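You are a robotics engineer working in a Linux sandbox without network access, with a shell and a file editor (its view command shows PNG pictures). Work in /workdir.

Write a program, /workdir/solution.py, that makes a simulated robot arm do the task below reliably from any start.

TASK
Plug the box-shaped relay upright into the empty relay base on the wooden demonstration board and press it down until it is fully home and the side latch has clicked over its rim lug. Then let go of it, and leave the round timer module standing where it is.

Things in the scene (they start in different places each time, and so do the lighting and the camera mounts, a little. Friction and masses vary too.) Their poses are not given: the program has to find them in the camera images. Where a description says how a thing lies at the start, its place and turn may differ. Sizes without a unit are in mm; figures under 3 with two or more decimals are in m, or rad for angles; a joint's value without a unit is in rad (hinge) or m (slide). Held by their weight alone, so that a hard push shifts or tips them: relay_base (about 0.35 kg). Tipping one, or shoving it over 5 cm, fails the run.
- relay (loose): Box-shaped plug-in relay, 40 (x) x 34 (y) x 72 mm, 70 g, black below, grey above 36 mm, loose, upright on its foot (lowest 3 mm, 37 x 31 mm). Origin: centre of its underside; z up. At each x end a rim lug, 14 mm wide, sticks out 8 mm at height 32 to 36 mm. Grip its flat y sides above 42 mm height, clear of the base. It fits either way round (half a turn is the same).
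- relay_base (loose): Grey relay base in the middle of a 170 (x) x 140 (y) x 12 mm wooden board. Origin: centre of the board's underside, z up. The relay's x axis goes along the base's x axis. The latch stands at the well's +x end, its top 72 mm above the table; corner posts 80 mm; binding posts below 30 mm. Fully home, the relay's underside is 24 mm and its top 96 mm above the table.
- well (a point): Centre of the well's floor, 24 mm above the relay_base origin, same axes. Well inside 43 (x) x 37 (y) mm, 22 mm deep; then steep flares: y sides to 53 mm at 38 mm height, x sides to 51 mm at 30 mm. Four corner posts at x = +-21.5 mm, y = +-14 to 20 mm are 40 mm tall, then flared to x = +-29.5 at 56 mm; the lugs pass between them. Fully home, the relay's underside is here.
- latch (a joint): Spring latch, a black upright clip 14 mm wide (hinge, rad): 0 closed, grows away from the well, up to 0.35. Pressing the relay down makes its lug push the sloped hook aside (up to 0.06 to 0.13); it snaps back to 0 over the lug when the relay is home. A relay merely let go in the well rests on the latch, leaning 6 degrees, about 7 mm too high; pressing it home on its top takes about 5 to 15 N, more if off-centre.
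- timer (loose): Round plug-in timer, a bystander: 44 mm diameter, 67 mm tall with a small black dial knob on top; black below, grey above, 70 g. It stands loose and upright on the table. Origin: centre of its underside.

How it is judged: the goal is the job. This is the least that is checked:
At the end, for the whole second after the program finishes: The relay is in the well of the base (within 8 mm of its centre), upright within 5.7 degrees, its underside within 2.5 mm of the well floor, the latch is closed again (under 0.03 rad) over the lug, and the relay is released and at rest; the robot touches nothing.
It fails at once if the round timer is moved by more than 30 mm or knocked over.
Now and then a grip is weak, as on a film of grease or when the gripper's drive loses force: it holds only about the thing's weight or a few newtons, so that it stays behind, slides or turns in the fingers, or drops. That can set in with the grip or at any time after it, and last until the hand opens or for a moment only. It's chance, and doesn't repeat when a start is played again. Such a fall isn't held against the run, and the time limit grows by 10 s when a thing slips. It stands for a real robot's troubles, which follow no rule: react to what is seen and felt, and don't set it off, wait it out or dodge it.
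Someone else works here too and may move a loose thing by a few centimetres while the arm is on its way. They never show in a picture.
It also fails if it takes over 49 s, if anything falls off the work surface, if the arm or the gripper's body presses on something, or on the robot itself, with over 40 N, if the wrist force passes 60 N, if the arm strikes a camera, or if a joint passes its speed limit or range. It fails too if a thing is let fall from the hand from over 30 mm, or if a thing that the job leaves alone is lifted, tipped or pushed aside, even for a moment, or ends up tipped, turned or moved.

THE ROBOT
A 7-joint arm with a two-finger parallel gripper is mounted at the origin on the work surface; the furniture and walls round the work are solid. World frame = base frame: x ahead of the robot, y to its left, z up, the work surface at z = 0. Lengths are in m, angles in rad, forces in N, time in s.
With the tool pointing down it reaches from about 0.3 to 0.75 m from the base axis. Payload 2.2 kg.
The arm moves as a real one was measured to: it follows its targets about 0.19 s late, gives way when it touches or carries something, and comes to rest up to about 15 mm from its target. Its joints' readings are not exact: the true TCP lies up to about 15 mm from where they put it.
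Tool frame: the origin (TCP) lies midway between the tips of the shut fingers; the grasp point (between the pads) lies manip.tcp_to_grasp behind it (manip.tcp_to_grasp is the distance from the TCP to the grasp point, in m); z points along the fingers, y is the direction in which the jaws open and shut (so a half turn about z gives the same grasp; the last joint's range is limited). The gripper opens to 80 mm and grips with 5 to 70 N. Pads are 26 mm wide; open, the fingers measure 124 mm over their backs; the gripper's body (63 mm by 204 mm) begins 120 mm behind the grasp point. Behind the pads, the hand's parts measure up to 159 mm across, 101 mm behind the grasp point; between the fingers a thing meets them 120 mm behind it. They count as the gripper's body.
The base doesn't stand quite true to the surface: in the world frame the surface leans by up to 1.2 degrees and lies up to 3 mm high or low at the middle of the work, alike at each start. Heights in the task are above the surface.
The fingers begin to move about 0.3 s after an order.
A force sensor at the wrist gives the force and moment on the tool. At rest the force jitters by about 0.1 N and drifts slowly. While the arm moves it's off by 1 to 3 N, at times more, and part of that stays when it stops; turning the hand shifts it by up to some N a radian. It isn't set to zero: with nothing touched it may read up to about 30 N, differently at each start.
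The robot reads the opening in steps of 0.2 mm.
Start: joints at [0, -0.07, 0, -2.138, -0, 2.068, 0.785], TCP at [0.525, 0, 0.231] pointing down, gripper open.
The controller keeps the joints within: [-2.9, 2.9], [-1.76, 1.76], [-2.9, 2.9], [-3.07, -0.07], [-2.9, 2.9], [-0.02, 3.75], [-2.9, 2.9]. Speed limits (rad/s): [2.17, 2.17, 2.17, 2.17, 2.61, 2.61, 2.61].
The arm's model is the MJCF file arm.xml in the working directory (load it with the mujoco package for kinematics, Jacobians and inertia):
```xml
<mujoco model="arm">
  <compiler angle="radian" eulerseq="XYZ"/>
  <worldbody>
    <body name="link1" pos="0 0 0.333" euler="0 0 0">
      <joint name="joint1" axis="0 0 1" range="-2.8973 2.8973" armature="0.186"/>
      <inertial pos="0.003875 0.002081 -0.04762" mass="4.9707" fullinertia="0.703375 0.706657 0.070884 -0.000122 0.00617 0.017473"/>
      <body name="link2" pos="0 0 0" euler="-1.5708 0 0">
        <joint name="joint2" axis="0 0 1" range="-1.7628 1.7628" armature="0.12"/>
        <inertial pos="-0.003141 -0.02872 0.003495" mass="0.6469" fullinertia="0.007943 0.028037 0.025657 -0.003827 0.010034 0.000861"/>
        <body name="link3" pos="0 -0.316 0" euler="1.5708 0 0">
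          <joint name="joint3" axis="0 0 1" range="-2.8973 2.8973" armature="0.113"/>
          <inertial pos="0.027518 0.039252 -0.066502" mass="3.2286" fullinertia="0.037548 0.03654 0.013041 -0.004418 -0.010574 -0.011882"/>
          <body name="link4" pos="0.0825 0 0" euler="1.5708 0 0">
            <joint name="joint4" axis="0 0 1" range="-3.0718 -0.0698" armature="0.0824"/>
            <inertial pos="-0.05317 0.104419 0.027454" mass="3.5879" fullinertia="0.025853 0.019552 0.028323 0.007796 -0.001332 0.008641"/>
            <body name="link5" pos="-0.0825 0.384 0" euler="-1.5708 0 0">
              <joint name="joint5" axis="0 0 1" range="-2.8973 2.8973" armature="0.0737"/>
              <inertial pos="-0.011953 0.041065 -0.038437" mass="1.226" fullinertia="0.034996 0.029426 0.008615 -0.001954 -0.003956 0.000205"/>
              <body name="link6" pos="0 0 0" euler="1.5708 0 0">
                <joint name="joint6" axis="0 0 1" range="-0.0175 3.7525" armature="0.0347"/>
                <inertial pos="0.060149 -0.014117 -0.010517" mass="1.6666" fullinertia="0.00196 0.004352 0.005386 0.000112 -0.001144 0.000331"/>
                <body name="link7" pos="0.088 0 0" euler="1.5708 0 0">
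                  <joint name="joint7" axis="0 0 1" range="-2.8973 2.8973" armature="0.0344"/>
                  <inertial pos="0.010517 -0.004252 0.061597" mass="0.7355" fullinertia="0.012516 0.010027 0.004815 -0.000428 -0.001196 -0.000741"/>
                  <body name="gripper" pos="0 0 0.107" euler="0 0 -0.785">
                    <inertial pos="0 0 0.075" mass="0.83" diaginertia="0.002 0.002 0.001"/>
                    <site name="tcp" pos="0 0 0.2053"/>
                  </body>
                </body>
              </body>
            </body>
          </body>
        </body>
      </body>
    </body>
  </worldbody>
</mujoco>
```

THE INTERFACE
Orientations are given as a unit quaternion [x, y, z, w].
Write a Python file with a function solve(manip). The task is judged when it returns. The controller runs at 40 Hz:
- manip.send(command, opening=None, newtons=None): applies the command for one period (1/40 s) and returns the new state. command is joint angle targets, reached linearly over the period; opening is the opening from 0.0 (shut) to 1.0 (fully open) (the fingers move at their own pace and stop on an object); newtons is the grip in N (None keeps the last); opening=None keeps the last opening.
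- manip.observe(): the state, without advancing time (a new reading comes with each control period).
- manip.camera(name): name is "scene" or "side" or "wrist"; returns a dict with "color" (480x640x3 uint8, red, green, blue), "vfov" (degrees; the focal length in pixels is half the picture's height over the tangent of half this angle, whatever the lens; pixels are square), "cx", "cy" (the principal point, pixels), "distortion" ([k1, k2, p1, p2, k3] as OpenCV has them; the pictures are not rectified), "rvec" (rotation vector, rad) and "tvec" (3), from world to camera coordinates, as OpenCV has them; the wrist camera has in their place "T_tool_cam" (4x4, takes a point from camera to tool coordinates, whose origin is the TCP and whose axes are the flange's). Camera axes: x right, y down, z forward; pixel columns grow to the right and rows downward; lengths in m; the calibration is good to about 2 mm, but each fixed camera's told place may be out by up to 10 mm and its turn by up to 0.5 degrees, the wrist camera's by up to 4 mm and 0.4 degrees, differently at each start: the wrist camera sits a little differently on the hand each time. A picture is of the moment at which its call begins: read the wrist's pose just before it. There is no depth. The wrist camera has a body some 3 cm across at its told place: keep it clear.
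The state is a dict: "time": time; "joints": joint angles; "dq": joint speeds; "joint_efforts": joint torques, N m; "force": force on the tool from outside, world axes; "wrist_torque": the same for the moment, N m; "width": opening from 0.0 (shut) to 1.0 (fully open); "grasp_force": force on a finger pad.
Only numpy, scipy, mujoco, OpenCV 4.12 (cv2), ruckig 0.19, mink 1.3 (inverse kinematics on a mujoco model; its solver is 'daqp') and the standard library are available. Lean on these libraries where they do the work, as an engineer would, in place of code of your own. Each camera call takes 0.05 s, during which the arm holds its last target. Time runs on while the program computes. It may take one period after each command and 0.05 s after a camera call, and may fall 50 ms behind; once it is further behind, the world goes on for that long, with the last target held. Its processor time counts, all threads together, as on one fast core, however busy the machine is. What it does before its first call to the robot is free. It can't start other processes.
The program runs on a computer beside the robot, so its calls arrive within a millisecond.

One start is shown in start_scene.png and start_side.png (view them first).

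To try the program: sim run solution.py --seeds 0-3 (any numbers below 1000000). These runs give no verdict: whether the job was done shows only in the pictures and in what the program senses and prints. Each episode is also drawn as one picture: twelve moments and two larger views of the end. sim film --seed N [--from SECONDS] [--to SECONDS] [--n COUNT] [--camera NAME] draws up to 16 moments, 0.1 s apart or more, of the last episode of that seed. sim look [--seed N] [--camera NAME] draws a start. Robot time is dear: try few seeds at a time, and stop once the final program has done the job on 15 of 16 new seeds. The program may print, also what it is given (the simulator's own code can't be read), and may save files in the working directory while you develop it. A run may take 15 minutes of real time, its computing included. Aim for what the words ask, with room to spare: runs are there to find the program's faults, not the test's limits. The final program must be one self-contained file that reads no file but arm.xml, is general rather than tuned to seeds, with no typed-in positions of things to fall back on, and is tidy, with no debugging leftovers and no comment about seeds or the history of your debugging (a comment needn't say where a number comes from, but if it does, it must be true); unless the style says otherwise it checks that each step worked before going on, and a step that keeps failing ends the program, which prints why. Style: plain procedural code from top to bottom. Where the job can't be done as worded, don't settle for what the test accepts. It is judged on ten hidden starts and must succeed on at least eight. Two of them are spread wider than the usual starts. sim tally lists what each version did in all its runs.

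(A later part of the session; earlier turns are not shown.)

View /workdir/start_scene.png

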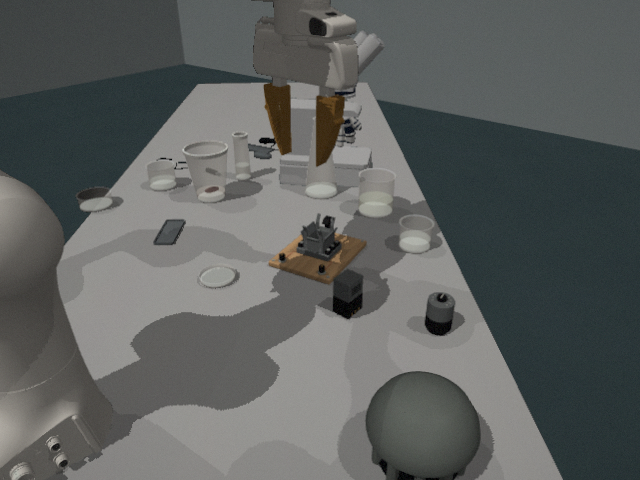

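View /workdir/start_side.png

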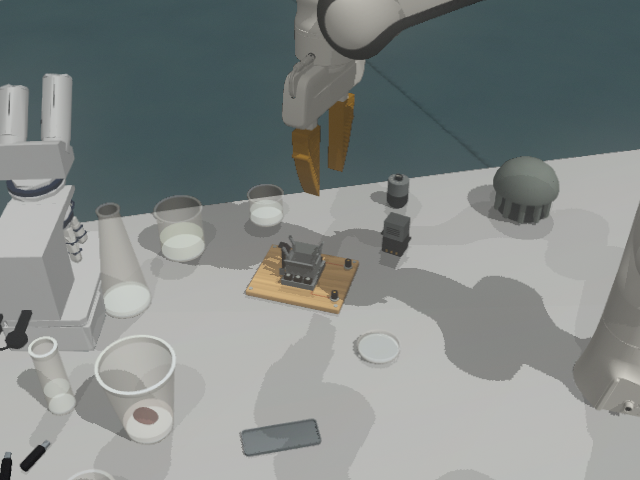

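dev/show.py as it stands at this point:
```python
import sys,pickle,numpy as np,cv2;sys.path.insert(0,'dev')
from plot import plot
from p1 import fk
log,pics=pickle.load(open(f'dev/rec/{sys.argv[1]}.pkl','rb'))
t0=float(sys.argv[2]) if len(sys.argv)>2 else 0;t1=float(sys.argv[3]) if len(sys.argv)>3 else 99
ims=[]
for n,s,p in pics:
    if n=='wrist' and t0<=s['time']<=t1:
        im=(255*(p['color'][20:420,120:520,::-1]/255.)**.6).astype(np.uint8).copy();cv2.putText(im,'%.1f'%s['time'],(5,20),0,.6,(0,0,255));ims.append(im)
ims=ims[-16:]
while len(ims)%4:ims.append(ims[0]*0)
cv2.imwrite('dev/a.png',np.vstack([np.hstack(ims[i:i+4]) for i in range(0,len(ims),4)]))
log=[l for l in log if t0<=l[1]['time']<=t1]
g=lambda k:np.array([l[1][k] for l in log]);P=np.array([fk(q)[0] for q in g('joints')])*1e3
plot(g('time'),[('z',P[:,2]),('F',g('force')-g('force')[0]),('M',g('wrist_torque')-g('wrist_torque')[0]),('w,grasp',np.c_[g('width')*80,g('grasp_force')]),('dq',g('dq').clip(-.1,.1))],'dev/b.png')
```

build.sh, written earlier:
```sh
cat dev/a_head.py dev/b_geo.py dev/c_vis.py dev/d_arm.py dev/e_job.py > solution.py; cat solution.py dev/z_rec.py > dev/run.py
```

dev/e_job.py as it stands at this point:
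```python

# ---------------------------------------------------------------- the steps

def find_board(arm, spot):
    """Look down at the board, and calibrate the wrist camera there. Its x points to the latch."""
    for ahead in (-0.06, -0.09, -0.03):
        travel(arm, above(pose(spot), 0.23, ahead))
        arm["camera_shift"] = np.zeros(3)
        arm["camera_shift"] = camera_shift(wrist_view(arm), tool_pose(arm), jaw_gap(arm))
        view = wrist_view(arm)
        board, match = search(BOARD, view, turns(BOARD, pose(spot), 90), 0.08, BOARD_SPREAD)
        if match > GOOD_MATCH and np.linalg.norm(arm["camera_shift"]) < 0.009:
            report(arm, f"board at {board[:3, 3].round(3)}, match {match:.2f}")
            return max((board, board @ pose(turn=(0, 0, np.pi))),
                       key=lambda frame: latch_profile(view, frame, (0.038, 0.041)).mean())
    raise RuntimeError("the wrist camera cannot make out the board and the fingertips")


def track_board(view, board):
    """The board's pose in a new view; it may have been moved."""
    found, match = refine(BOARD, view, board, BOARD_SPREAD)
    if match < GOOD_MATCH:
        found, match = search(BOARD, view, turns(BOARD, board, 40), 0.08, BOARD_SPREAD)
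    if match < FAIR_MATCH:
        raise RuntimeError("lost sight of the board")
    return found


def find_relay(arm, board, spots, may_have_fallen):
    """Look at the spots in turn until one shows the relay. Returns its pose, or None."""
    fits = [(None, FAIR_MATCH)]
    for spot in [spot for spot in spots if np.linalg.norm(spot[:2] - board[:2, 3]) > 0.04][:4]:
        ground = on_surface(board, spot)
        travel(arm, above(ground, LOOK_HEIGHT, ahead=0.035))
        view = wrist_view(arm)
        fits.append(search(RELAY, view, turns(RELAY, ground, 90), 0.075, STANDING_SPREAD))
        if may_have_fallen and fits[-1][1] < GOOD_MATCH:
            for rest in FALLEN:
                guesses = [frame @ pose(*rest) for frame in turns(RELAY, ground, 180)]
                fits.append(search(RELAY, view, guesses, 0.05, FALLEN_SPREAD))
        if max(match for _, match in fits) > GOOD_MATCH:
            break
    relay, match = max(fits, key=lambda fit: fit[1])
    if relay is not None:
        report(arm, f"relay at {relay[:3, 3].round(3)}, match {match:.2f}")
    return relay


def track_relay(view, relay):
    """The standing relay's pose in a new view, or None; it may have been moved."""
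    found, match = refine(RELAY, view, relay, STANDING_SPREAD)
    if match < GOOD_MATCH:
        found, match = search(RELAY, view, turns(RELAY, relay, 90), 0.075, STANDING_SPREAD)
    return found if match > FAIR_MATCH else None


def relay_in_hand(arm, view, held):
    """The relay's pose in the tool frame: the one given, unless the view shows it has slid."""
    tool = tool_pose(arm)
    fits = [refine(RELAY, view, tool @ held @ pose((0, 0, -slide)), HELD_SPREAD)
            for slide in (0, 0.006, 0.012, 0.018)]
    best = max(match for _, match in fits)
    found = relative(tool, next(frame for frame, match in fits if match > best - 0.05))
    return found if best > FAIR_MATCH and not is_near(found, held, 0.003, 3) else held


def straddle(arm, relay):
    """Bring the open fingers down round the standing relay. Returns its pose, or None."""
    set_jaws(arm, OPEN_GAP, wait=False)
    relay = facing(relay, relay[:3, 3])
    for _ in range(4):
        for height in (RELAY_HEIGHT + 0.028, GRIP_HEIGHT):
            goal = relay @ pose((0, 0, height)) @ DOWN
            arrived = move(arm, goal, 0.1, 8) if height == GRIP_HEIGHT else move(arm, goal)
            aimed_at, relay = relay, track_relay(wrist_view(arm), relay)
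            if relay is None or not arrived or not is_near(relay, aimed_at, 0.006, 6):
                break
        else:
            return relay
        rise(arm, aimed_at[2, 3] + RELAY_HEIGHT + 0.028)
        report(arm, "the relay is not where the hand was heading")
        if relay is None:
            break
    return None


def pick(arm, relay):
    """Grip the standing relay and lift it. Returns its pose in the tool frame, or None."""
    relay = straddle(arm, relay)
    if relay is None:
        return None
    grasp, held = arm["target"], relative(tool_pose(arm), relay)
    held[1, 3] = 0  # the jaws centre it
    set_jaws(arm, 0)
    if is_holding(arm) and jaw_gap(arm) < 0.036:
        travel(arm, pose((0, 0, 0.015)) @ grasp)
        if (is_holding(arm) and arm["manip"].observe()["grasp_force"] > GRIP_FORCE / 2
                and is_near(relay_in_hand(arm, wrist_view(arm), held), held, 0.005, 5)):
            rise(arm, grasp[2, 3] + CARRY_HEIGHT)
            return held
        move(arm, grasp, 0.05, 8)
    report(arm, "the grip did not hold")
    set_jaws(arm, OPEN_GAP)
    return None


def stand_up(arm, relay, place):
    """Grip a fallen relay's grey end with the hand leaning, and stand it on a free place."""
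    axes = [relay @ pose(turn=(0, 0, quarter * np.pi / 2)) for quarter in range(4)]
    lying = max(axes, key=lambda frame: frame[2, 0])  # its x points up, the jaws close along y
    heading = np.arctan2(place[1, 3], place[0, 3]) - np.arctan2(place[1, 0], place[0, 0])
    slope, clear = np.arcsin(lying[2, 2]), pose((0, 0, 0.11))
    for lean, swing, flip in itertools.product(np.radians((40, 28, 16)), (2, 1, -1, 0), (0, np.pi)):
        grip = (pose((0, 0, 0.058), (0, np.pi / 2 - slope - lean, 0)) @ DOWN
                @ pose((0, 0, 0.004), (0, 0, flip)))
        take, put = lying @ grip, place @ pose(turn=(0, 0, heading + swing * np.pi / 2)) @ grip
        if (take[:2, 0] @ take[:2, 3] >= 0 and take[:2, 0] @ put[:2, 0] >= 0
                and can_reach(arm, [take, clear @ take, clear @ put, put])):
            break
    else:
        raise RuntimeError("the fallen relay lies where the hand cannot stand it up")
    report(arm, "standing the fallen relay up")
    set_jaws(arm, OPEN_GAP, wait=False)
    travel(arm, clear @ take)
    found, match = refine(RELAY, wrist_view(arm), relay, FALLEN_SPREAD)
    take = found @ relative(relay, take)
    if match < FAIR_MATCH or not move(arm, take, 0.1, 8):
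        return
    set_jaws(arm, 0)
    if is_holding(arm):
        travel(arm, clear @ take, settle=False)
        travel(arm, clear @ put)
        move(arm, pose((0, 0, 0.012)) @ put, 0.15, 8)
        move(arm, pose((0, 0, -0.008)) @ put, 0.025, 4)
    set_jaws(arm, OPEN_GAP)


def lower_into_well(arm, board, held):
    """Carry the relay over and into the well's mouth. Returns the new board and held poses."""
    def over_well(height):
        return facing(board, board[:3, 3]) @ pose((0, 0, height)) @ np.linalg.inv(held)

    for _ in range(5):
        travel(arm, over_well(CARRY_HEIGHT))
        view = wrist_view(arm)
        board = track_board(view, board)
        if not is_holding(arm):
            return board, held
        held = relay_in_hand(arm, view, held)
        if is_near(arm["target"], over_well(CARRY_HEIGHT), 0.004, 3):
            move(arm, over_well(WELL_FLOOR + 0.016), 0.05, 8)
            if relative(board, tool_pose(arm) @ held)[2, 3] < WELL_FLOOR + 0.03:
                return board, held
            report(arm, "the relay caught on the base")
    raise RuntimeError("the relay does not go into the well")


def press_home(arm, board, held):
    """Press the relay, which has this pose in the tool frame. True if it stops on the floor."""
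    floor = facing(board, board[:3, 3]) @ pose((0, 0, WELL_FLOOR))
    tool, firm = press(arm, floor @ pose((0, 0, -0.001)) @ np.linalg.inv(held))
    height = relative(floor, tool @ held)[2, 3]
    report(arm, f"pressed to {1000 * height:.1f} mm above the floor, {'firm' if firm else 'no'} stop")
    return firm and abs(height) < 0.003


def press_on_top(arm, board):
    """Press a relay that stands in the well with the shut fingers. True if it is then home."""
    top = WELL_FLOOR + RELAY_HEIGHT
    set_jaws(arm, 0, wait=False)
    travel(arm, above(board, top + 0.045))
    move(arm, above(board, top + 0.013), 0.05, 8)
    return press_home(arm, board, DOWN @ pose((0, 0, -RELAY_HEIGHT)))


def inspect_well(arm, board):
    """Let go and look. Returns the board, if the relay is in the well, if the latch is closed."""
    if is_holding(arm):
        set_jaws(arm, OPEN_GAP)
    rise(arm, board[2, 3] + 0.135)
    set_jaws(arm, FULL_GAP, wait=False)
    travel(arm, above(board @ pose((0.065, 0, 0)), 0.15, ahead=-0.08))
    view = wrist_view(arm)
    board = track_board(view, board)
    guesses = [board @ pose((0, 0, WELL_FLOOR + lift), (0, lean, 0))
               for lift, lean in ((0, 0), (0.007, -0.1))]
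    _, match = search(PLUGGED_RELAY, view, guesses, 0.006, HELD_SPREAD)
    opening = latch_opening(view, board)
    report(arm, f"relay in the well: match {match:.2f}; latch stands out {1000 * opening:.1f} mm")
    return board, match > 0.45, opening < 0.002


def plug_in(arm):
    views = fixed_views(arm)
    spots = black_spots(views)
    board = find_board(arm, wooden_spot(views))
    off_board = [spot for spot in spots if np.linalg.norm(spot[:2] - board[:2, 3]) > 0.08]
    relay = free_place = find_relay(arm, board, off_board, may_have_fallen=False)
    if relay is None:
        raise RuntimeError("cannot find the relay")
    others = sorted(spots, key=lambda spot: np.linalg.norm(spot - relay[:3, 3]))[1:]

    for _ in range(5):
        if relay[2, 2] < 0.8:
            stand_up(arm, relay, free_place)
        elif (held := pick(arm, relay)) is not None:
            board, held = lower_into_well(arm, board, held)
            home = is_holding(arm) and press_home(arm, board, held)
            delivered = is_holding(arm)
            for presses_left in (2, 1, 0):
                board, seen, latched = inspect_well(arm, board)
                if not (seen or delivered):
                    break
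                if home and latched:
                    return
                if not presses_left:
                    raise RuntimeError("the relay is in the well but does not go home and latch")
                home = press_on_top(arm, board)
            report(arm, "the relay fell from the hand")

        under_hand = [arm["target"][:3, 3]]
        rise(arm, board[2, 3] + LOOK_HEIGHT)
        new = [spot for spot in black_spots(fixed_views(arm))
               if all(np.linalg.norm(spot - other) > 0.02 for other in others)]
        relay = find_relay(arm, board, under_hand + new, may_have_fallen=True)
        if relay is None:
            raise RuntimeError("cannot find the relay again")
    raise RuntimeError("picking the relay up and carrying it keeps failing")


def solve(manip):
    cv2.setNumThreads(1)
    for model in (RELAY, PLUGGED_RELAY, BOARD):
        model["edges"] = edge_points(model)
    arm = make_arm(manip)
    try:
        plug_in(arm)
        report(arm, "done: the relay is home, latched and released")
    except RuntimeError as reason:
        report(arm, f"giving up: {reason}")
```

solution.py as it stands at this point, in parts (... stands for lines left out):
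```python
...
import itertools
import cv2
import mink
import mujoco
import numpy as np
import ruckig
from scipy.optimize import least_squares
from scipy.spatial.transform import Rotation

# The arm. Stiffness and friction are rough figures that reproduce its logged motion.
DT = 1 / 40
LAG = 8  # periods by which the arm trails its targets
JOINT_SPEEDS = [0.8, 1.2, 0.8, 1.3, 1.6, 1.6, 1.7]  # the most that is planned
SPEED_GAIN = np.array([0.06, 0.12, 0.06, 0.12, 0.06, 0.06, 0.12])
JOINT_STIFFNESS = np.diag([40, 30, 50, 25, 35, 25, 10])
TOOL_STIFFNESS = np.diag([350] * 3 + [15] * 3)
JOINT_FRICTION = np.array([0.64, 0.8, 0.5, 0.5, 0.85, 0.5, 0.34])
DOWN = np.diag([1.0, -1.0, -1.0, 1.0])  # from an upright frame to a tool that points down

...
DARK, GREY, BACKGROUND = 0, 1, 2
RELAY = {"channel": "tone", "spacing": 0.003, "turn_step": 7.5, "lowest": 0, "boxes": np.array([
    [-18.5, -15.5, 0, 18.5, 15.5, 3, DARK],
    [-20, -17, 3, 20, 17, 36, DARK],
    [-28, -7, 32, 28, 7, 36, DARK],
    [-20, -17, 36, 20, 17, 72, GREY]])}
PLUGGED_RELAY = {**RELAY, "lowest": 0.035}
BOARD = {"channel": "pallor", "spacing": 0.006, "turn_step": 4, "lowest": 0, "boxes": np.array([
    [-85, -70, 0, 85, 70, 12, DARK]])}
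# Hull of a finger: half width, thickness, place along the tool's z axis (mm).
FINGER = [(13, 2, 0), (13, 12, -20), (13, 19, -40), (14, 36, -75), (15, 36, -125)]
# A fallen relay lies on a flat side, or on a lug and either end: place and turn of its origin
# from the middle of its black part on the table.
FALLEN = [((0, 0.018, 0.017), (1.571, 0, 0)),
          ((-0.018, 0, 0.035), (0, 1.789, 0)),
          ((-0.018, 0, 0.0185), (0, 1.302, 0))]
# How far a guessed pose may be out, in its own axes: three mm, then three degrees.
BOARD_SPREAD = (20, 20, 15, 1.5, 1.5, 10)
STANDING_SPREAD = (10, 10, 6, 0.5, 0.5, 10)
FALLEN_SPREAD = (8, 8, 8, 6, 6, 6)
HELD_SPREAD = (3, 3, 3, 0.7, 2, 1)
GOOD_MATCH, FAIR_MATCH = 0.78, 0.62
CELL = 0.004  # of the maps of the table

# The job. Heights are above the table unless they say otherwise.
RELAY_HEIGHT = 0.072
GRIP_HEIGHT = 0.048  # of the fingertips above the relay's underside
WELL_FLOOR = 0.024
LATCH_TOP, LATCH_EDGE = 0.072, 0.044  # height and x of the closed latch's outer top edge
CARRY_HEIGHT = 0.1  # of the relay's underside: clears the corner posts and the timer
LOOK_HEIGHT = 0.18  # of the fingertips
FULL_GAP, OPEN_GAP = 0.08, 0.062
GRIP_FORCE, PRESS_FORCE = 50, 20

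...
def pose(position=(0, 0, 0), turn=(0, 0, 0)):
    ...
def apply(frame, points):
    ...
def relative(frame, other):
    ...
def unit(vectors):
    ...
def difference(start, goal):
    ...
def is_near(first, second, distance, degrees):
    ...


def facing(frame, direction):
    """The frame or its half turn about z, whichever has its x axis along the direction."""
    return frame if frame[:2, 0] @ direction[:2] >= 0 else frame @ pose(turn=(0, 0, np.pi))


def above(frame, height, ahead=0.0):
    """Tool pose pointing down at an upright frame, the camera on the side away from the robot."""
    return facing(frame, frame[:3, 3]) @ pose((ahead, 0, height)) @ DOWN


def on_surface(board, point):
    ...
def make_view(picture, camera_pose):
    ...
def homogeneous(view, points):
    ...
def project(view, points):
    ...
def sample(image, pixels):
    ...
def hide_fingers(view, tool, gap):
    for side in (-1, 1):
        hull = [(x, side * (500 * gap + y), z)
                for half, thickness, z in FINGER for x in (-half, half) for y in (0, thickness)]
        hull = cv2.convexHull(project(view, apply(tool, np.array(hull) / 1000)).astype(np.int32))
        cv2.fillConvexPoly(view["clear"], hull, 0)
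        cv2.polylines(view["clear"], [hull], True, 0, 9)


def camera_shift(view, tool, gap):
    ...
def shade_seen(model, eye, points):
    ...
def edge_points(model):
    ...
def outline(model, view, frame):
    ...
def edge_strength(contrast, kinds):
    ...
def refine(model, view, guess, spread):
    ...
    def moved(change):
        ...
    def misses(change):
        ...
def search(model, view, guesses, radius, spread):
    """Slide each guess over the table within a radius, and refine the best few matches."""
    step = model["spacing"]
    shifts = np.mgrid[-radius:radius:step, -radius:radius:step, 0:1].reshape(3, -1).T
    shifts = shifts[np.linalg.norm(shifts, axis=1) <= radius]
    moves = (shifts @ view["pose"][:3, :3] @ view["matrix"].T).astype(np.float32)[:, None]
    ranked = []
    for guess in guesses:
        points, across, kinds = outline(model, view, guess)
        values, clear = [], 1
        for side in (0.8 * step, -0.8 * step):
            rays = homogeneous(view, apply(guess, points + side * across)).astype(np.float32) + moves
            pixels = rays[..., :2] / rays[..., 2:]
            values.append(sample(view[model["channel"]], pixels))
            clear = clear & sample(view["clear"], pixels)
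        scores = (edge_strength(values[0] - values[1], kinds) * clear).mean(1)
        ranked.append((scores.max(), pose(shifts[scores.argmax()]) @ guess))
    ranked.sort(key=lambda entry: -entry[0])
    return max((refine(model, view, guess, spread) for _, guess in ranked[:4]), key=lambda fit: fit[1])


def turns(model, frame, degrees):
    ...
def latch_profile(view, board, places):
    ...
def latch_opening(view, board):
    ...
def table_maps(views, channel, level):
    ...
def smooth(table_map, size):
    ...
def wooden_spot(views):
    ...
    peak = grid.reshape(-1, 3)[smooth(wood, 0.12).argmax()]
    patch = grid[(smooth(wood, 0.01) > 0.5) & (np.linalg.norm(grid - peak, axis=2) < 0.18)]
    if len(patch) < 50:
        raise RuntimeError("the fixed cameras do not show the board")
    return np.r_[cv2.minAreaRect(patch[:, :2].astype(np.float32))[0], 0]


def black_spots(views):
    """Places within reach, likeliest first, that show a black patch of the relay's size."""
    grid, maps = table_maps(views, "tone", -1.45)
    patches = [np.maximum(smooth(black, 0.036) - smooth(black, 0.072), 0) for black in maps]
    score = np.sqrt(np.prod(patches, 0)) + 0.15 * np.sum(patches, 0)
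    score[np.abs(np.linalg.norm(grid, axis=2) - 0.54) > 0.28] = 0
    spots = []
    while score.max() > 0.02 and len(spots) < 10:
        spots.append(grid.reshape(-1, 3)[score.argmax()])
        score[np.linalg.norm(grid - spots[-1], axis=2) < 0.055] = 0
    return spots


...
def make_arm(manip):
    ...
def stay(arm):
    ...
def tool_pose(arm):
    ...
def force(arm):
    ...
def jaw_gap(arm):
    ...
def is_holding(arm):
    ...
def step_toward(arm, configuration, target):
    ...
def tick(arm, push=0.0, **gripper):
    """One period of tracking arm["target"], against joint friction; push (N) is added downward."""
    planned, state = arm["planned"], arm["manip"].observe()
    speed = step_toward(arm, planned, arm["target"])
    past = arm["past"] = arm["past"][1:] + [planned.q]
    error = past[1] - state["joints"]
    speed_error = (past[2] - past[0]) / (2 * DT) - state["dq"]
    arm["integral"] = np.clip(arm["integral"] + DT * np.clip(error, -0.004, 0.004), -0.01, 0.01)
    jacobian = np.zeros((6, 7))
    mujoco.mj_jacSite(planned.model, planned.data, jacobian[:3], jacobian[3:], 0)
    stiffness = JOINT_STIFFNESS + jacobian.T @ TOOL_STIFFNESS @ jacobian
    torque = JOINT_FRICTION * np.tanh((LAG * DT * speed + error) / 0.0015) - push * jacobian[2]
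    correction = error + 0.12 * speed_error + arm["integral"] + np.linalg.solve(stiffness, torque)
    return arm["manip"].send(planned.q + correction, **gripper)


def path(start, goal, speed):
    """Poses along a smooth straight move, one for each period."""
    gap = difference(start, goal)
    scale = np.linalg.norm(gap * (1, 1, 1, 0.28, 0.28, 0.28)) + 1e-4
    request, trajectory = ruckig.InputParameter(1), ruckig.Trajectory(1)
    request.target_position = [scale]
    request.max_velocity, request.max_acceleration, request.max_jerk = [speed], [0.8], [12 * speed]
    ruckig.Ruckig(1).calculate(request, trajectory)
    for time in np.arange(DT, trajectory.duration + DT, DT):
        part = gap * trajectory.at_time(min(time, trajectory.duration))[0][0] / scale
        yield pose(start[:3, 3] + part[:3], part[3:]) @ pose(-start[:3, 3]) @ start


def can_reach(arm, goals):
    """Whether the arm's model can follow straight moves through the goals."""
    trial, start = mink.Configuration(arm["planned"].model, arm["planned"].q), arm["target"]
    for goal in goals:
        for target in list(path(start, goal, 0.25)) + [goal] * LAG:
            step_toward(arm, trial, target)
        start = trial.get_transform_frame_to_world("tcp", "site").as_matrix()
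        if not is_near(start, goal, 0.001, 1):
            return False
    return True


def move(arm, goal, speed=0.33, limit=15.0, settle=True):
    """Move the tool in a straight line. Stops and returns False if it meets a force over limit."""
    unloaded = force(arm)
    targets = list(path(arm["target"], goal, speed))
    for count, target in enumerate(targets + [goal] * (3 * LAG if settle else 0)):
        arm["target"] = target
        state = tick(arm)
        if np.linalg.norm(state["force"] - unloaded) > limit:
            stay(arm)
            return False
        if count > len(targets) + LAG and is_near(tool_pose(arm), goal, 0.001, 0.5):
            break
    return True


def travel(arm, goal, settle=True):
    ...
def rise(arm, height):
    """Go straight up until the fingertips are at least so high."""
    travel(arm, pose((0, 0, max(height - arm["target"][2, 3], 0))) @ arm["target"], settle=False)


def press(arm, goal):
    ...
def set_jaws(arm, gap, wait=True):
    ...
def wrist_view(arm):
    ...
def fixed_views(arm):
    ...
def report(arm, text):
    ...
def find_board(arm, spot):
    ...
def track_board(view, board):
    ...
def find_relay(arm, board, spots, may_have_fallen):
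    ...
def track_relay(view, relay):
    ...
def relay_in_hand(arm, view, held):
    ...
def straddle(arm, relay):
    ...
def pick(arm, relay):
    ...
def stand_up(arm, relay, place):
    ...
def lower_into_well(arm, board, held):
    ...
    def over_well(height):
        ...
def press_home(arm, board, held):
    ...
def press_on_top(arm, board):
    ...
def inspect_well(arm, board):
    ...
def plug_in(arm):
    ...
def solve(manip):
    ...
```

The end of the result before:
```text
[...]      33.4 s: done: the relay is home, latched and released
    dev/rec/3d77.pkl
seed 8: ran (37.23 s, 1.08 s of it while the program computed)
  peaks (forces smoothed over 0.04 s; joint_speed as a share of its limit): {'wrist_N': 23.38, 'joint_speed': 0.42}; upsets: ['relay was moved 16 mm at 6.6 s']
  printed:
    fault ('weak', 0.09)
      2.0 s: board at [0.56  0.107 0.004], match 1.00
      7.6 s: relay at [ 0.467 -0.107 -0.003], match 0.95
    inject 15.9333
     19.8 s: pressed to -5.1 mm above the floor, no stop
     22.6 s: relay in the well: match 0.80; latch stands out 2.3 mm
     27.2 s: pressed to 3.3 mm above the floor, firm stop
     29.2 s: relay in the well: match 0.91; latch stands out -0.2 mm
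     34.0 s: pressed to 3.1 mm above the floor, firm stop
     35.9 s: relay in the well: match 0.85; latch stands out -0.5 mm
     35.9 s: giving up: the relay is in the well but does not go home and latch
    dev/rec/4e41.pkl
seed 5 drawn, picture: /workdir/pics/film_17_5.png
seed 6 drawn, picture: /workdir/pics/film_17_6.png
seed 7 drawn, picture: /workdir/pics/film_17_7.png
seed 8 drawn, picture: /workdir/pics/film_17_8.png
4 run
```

```bash
cd /workdir; sim film --seed 6 --from 29 --to 44 --n 16 --camera side; python dev/show.py e7b3 14; cp dev/a.png dev/c.png; cp dev/b.png dev/d.png; python dev/show.py 4e41 14
```

View /workdir/dev/c.png

View /workdir/dev/d.png

View /workdir/dev/b.png

```text
picture: /workdir/pics/part_0_6.png
```

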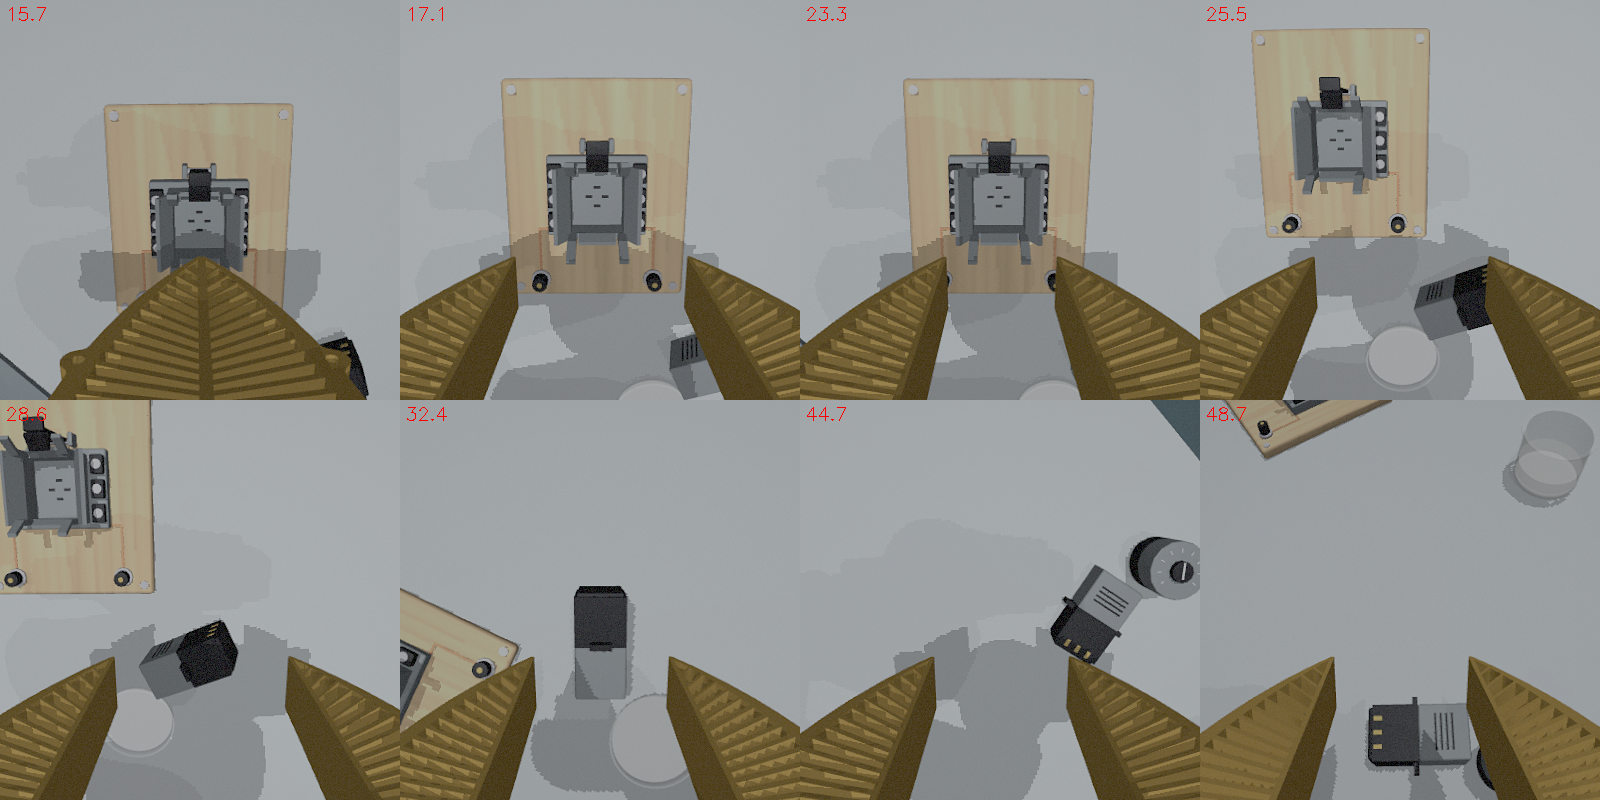

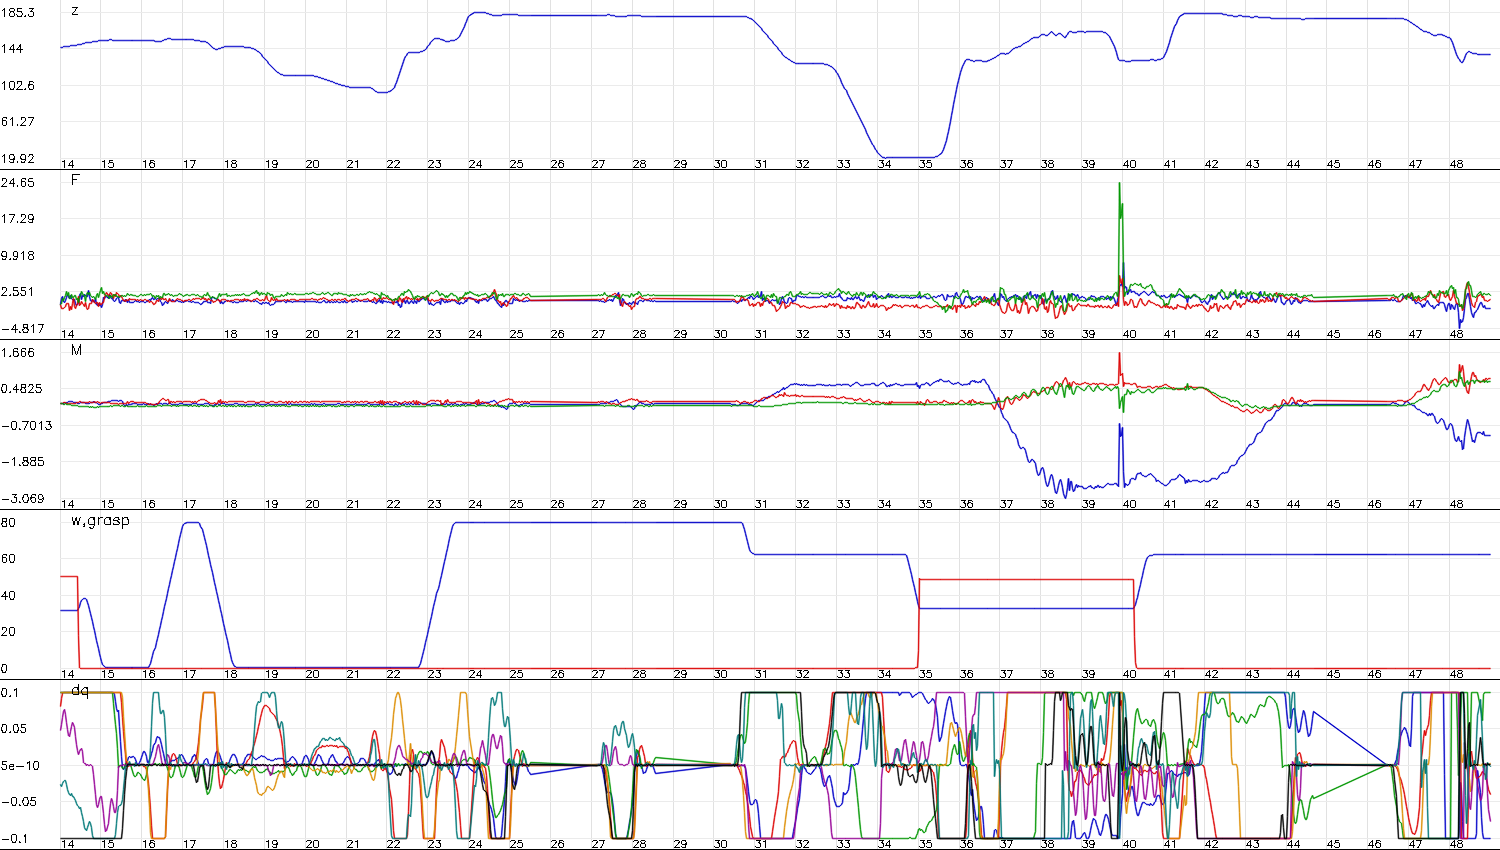

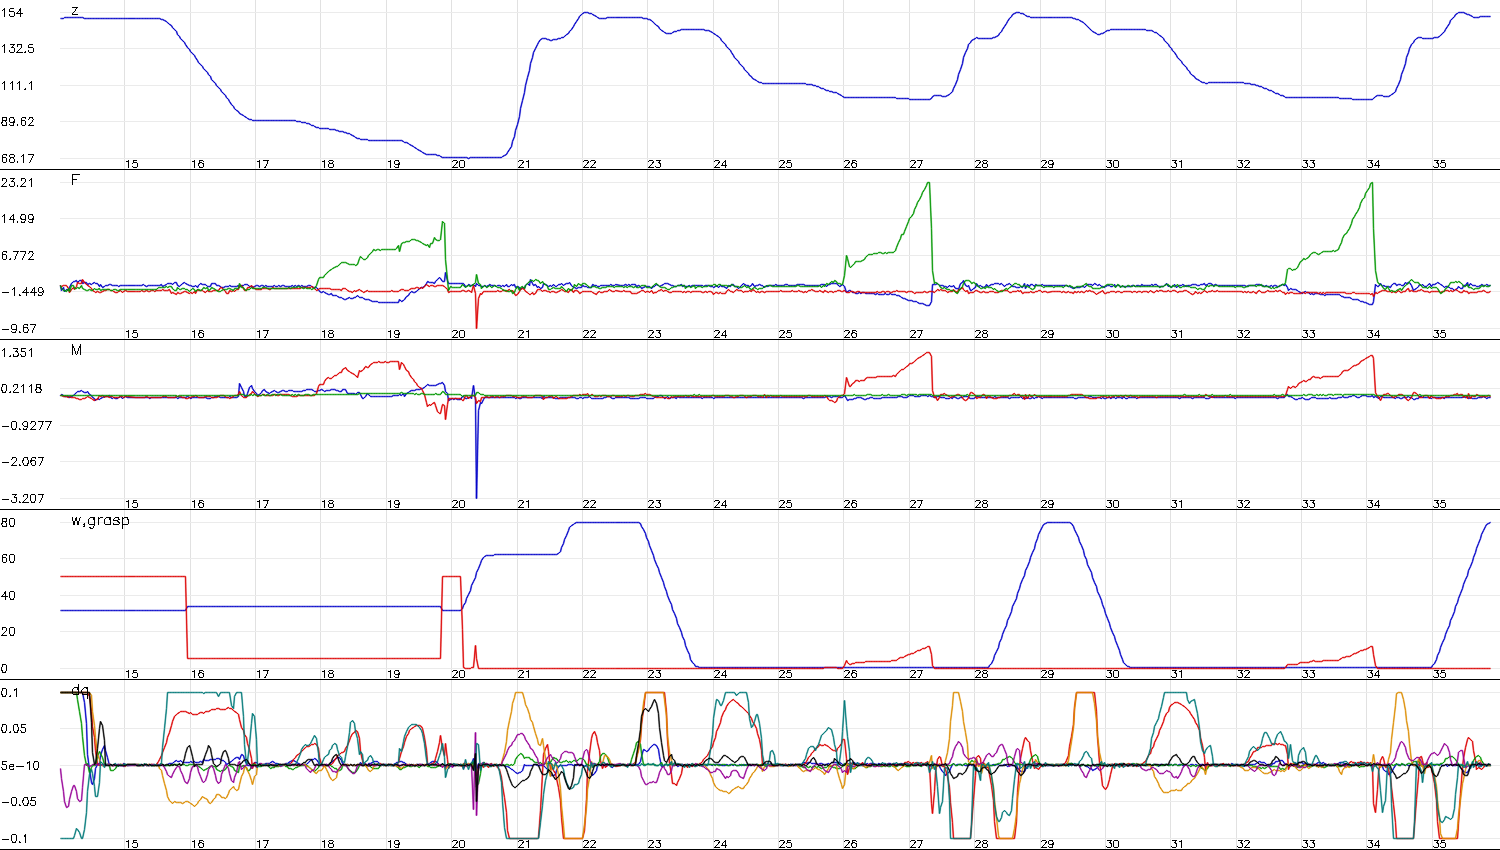

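```bash
cd /workdir; python - <<'E'
exec(open('dev/ed.py').read())
ed('a_head','GRIP_HEIGHT = 0.048','GRIP_HEIGHT = 0.052',
'''# A fallen relay lies''','''# Corners of the gripper's body and of the wrist camera, in the tool frame.
BODY = np.array([*itertools.product((-0.032, 0.032), (-0.102, 0, 0.102), (-0.135, -0.2)),
                 (0.095, 0, -0.17)])
# A fallen relay lies''')
ed('b_geo','''def above(''','''def heading(vector):
    return np.arctan2(vector[1], vector[0])


def finger_points(side, gap):
    """Corners of one finger's hull in the tool frame."""
    return np.array([(x, side * (500 * gap + y), z) for half, thickness, z in FINGER
                     for x in (-half, half) for y in (0, thickness)]) / 1000


def above(''')
ed('c_vis','''        hull = [(x, side * (500 * gap + y), z)
                for half, thickness, z in FINGER for x in (-half, half) for y in (0, thickness)]
        hull = cv2.convexHull(project(view, apply(tool, np.array(hull) / 1000)).astype(np.int32))
''','''        hull = cv2.convexHull(project(view, apply(tool, finger_points(side, gap))).astype(np.int32))
''','''        points, across, kinds = outline(model, view, guess)
        values, clear = [], 1
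''','''        points, across, kinds = (each[::2] for each in outline(model, view, guess))
        values = []
''','''            clear = clear & sample(view["clear"], pixels)
        scores = (edge_strength(values[0] - values[1], kinds) * clear).mean(1)
''','''        strength = edge_strength(values[0] - values[1], kinds)
        scores = (strength * sample(view["clear"], pixels)).mean(1)
''','''def black_spots(views):
    """Places within reach, likeliest first, that show a black patch of the relay's size."""
    grid, maps = table_maps(views, "tone", -1.45)
''','''def black_spots(views, earlier_views=()):
    """Places within reach, likeliest first, with a relay-sized black patch not seen earlier."""
    grid, maps = table_maps(views, "tone", -1.45)
    for black, earlier in zip(maps, table_maps(earlier_views, "tone", -1.3)[1]):
        black *= 1 - earlier
''')
ed('d_arm','''    correction = error + 0.12 * speed_error + arm["integral"] + np.linalg.solve(stiffness, torque)
    return arm["manip"].send(planned.q + correction, **gripper)''','''    feedback = error + SPEED_GAIN * speed_error + arm["integral"]
    return arm["manip"].send(planned.q + feedback + np.linalg.solve(stiffness, torque), **gripper)''',
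'''    """Poses along a smooth straight move, one for each period."""
    gap = difference(start, goal)
    scale = np.linalg.norm(gap * (1, 1, 1, 0.28, 0.28, 0.28)) + 1e-4
''','''    """Poses along a smooth straight move, one a period. The camera never swings past the back."""
    shift, swing = goal[:3, 3] - start[:3, 3], heading(goal[:, 0]) - heading(start[:, 0])
    tilt = difference(start, pose(turn=(0, 0, -swing)) @ goal)[3:]
    scale = np.linalg.norm(np.r_[shift, 0.28 * swing, 0.35 * tilt]) + 1e-4
''','''        part = gap * trajectory.at_time(min(time, trajectory.duration))[0][0] / scale
        yield pose(start[:3, 3] + part[:3], part[3:]) @ pose(-start[:3, 3]) @ start
''','''        part = trajectory.at_time(min(time, trajectory.duration))[0][0] / scale
        yield (pose(start[:3, 3] + part * shift, (0, 0, part * swing)) @ pose(turn=part * tilt)
               @ pose(-start[:3, 3]) @ start)
''','list(path(start, goal, 0.25))','list(path(start, goal, TRAVEL_SPEED))','speed=0.33,','speed=TRAVEL_SPEED,')
ed('a_head','JOINT_SPEEDS =','TRAVEL_SPEED = 0.33\nJOINT_SPEEDS =')
s=open('dev/e_job.py').read()
a=s.index('def stand_up');b=s.index('def lower_into_well')
s=s[:a]+'''def is_clear(tool, obstacles):
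    """Whether the open hand keeps off the obstacles: (place, radius), each up to 80 mm tall."""
    points = apply(tool, np.r_[BODY, finger_points(-1, OPEN_GAP), finger_points(1, OPEN_GAP)])
    low = points[points[:, 2] < 0.085, :2]
    return all((np.linalg.norm(low - place[:2], axis=1) > radius).all() for place, radius in obstacles)


def plan_stand_up(arm, relay, place, obstacles):
    """Leaning tool poses that take a fallen relay by its grey end and stand it on a place."""
    lying = max((relay @ pose(turn=(0, 0, quarter * np.pi / 2)) for quarter in range(4)),
                key=lambda frame: frame[2, 0])  # its x points up, so the jaws close along its y
    nearly_upright = pose((0, 0, 0.003), (0, -0.15, 0))  # from where it rights itself
    needed = np.pi / 2 - np.arcsin(lying[2, 2])
    middle = np.mean([place[:3, 3]] + [spot for spot, _ in obstacles], 0)
    plans = []
    for share, flip, swing in itertools.product((0.45, 0.35, 0.25), (0, np.pi), range(8)):
        grip = (pose((0, 0, 0.058), (0, (1 - share) * needed, 0)) @ DOWN
                @ pose((0, 0, 0.002), (0, 0, flip)))
        take = lying @ grip
        put = place @ pose(turn=(0, 0, swing * np.pi / 4)) @ nearly_upright @ grip
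        if all(tool[:2, 0] @ tool[:2, 3] >= 0 and is_clear(tool, obstacles) for tool in (take, put)):
            # Taller things stand round the work, so keep the hand high and toward its middle.
            body = apply(put, BODY)
            cost = np.linalg.norm((body - middle)[:, :2], axis=1).max() - 3 * body[:, 2].min()
            plans.append((cost, take, put))
    for _, take, put in sorted(plans, key=lambda plan: plan[0]):
        if can_reach(arm, [raised(take, 0.11), take, raised(take, 0.11), raised(put, 0.1), put]):
            return take, put
    raise RuntimeError("the fallen relay lies where the hand cannot stand it up")


def stand_up(arm, relay, place, obstacles):
    """One try at standing a fallen relay on a free place; the next look shows how it went."""
    take, put = plan_stand_up(arm, relay, place, obstacles)
    report(arm, "standing the fallen relay up")
    set_jaws(arm, OPEN_GAP, wait=False)
    travel(arm, raised(take, 0.11))
    found, match = refine(RELAY, wrist_view(arm), relay, FALLEN_SPREAD)
    if match > GOOD_MATCH:
        take = found @ relative(relay, take)
    if not move(arm, take, 0.1, 8):
        return
    set_jaws(arm, 0)
    if is_holding(arm):
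        travel(arm, raised(take, 0.11), settle=False)
        travel(arm, raised(put, 0.1))
        if move(arm, raised(put, 0.012), 0.1, 8):
            move(arm, raised(put, -0.008), 0.025, 4)
        if is_holding(arm) and tool_pose(arm)[2, 3] > put[2, 3] + 0.015:
            raise RuntimeError("something is in the way of setting the relay down")
    set_jaws(arm, OPEN_GAP)


'''+s[b:]
open('dev/e_job.py','w').write(s)
ed('b_geo','def heading(','''def raised(frame, height):
    return pose((0, 0, height)) @ frame


def heading(''')
ed('d_arm','pose((0, 0, max(height - arm["target"][2, 3], 0))) @ arm["target"]','raised(arm["target"], max(height - arm["target"][2, 3], 0))')
ed('e_job','pose((0, 0, 0.015)) @ grasp','raised(grasp, 0.015)',
'''    def over_well(height):
        return facing(board, board[:3, 3]) @''','''    outward = facing(board, board[:3, 3])[:3, 0]

    def over_well(height):
        return facing(board, outward) @''',
'floor = facing(board, board[:3, 3]) @','floor = facing(board, arm["target"][:3, 0]) @',
'return firm and abs(height) < 0.003','return firm and abs(height) < 0.0035',
'''    return press_home(arm, board, DOWN @ pose((0, 0, -RELAY_HEIGHT)))''','''    return press_home(arm, board, DOWN @ pose((0, 0, -RELAY_HEIGHT - TIP_LEAD)))''',
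'top + 0.013','top + 0.015',
'match > 0.45, opening < 0.002','match > FAIR_MATCH, opening < 0.0012',
'for slide in (0, 0.006, 0.012, 0.018)','for slide in (0, 0.006, -0.006, 0.012, 0.018)',
'''    views = fixed_views(arm)
    spots = black_spots(views)
    board = find_board(arm, wooden_spot(views))
    off_board = [spot for spot in spots if np.linalg.norm(spot[:2] - board[:2, 3]) > 0.08]
    relay = free_place = find_relay(arm, board, off_board, may_have_fallen=False)
''','''    first_views = fixed_views(arm)
    wood = wooden_spot(first_views)
    spots = [spot for spot in black_spots(first_views) if np.linalg.norm(spot - wood) > 0.08]
    board = find_board(arm, wood)
    offset = (board[:3, 3] - wood) * (1, 1, 0)  # from the fixed cameras' places to the arm's
    spots = [spot + offset for spot in spots]
    relay = free_place = find_relay(arm, board, spots, may_have_fallen=False)
''','''    others = sorted(spots, key=lambda spot: np.linalg.norm(spot - relay[:3, 3]))[1:]
''','''    timer = [(spot, 0.04) for spot in spots if np.linalg.norm(spot - relay[:3, 3]) > 0.06][:1]
''','stand_up(arm, relay, free_place)','stand_up(arm, relay, free_place, timer + [(board[:3, 3], 0.045)])',
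'''        new = [spot for spot in black_spots(fixed_views(arm))
               if all(np.linalg.norm(spot - other) > 0.02 for other in others)]
''','''        new = [spot + offset for spot in black_spots(fixed_views(arm), first_views)]
''')
ed('a_head','WELL_FLOOR =','TIP_LEAD = 0.002  # the shut fingers touch a thing this far before the TCP does\nWELL_FLOOR =')
E
sh dev/build.sh
(cat dev/run.py dev/z_fault.py; echo "FAULTS={'f51f':('dist',.03),'e7b3':('dist',.08),'3d77':('lift',.03),'*':('weak',.09)}") > dev/fault.py; sim run dev/fault.py --seeds 5-8
```

```text
seed 5: ran (28.58 s, 4.03 s of it while the program computed)
  peaks (forces smoothed over 0.04 s; joint_speed as a share of its limit): {'wrist_N': 2.2, 'joint_speed': 0.46}
  printed:
    fault ('dist', 0.03)
      1.9 s: board at [0.549 0.102 0.004], match 1.00
      4.2 s: relay at [ 0.433 -0.144 -0.004], match 0.98
    inject 10.5083
     12.9 s: relay in the well: match 0.61; latch stands out 0.0 mm
     12.9 s: the relay fell from the hand
     21.9 s: relay at [ 0.431  0.031 -0.001], match 0.64
     24.4 s: the relay is not where the hand was heading
     27.2 s: relay at [0.451 0.031 0.024], match 0.98
     27.3 s: giving up: the fallen relay lies where the hand cannot stand it up
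    dev/rec/f51f.pkl
seed 6: ran (21.13 s, 1.53 s of it while the program computed)
  peaks (forces smoothed over 0.04 s; joint_speed as a share of its limit): {'wrist_N': 2.17, 'joint_speed': 0.42}
  printed:
    fault ('dist', 0.08)
      2.0 s: board at [0.588 0.134 0.005], match 1.00
      6.8 s: relay at [ 0.415 -0.2   -0.005], match 0.94
    inject 13.6917
     16.7 s: relay in the well: match 0.45; latch stands out -0.7 mm
     16.7 s: the relay fell from the hand
     19.7 s: relay at [0.501 0.006 0.02 ], match 1.00
     19.8 s: giving up: the fallen relay lies where the hand cannot stand it up
    dev/rec/e7b3.pkl
seed 7: stopped at 49.00 s: out of time (49.0 s, 4.01 s of it while the program computed)
  peaks (forces smoothed over 0.04 s; joint_speed as a share of its limit): {'wrist_N': 12.4, 'joint_speed': 0.44}
  printed:
    fault ('lift', 0.03)
      1.8 s: board at [0.635 0.041 0.004], match 1.00
      4.1 s: relay at [ 0.619 -0.231 -0.002], match 0.93
    inject 10.375
     14.7 s: relay in the well: match 0.62; latch stands out 0.0 mm
     19.3 s: pressed to -5.3 mm above the floor, no stop
     20.9 s: relay in the well: match 0.62; latch stands out 0.0 mm
     25.6 s: pressed to -5.5 mm above the floor, no stop
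     27.2 s: relay in the well: match 0.53; latch stands out 0.0 mm
     27.2 s: the relay fell from the hand
     30.9 s: relay at [ 0.633 -0.186  0.034], match 0.97
     31.0 s: standing the fallen relay up
     39.6 s: relay at [ 0.635 -0.186  0.036], match 1.00
     39.7 s: standing the fallen relay up
     48.7 s: relay at [ 0.635 -0.186  0.036], match 1.00
     48.9 s: standing the fallen relay up
    dev/rec/3d77.pkl
seed 8: ran (30.83 s, 0.58 s of it while the program computed)
  peaks (forces smoothed over 0.04 s; joint_speed as a share of its limit): {'wrist_N': 21.8, 'joint_speed': 0.41}; upsets: ['relay was moved 16 mm at 6.4 s']
  printed:
    fault ('weak', 0.09)
      1.9 s: board at [0.56  0.107 0.004], match 1.00
      7.6 s: relay at [ 0.467 -0.107 -0.002], match 0.97
    inject 15.9333
     19.8 s: pressed to -5.0 mm above the floor, no stop
     22.6 s: relay in the well: match 0.85; latch stands out 2.3 mm
     27.6 s: pressed to -0.9 mm above the floor, firm stop
     29.5 s: relay in the well: match 0.91; latch stands out -0.2 mm
     29.5 s: done: the relay is home, latched and released
    dev/rec/4e41.pkl
seed 5 drawn, picture: /workdir/pics/film_21_5.png
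seed 6 drawn, picture: /workdir/pics/film_21_6.png
seed 7 drawn, picture: /workdir/pics/film_21_7.png
seed 8 drawn, picture: /workdir/pics/film_21_8.png
4 run
```

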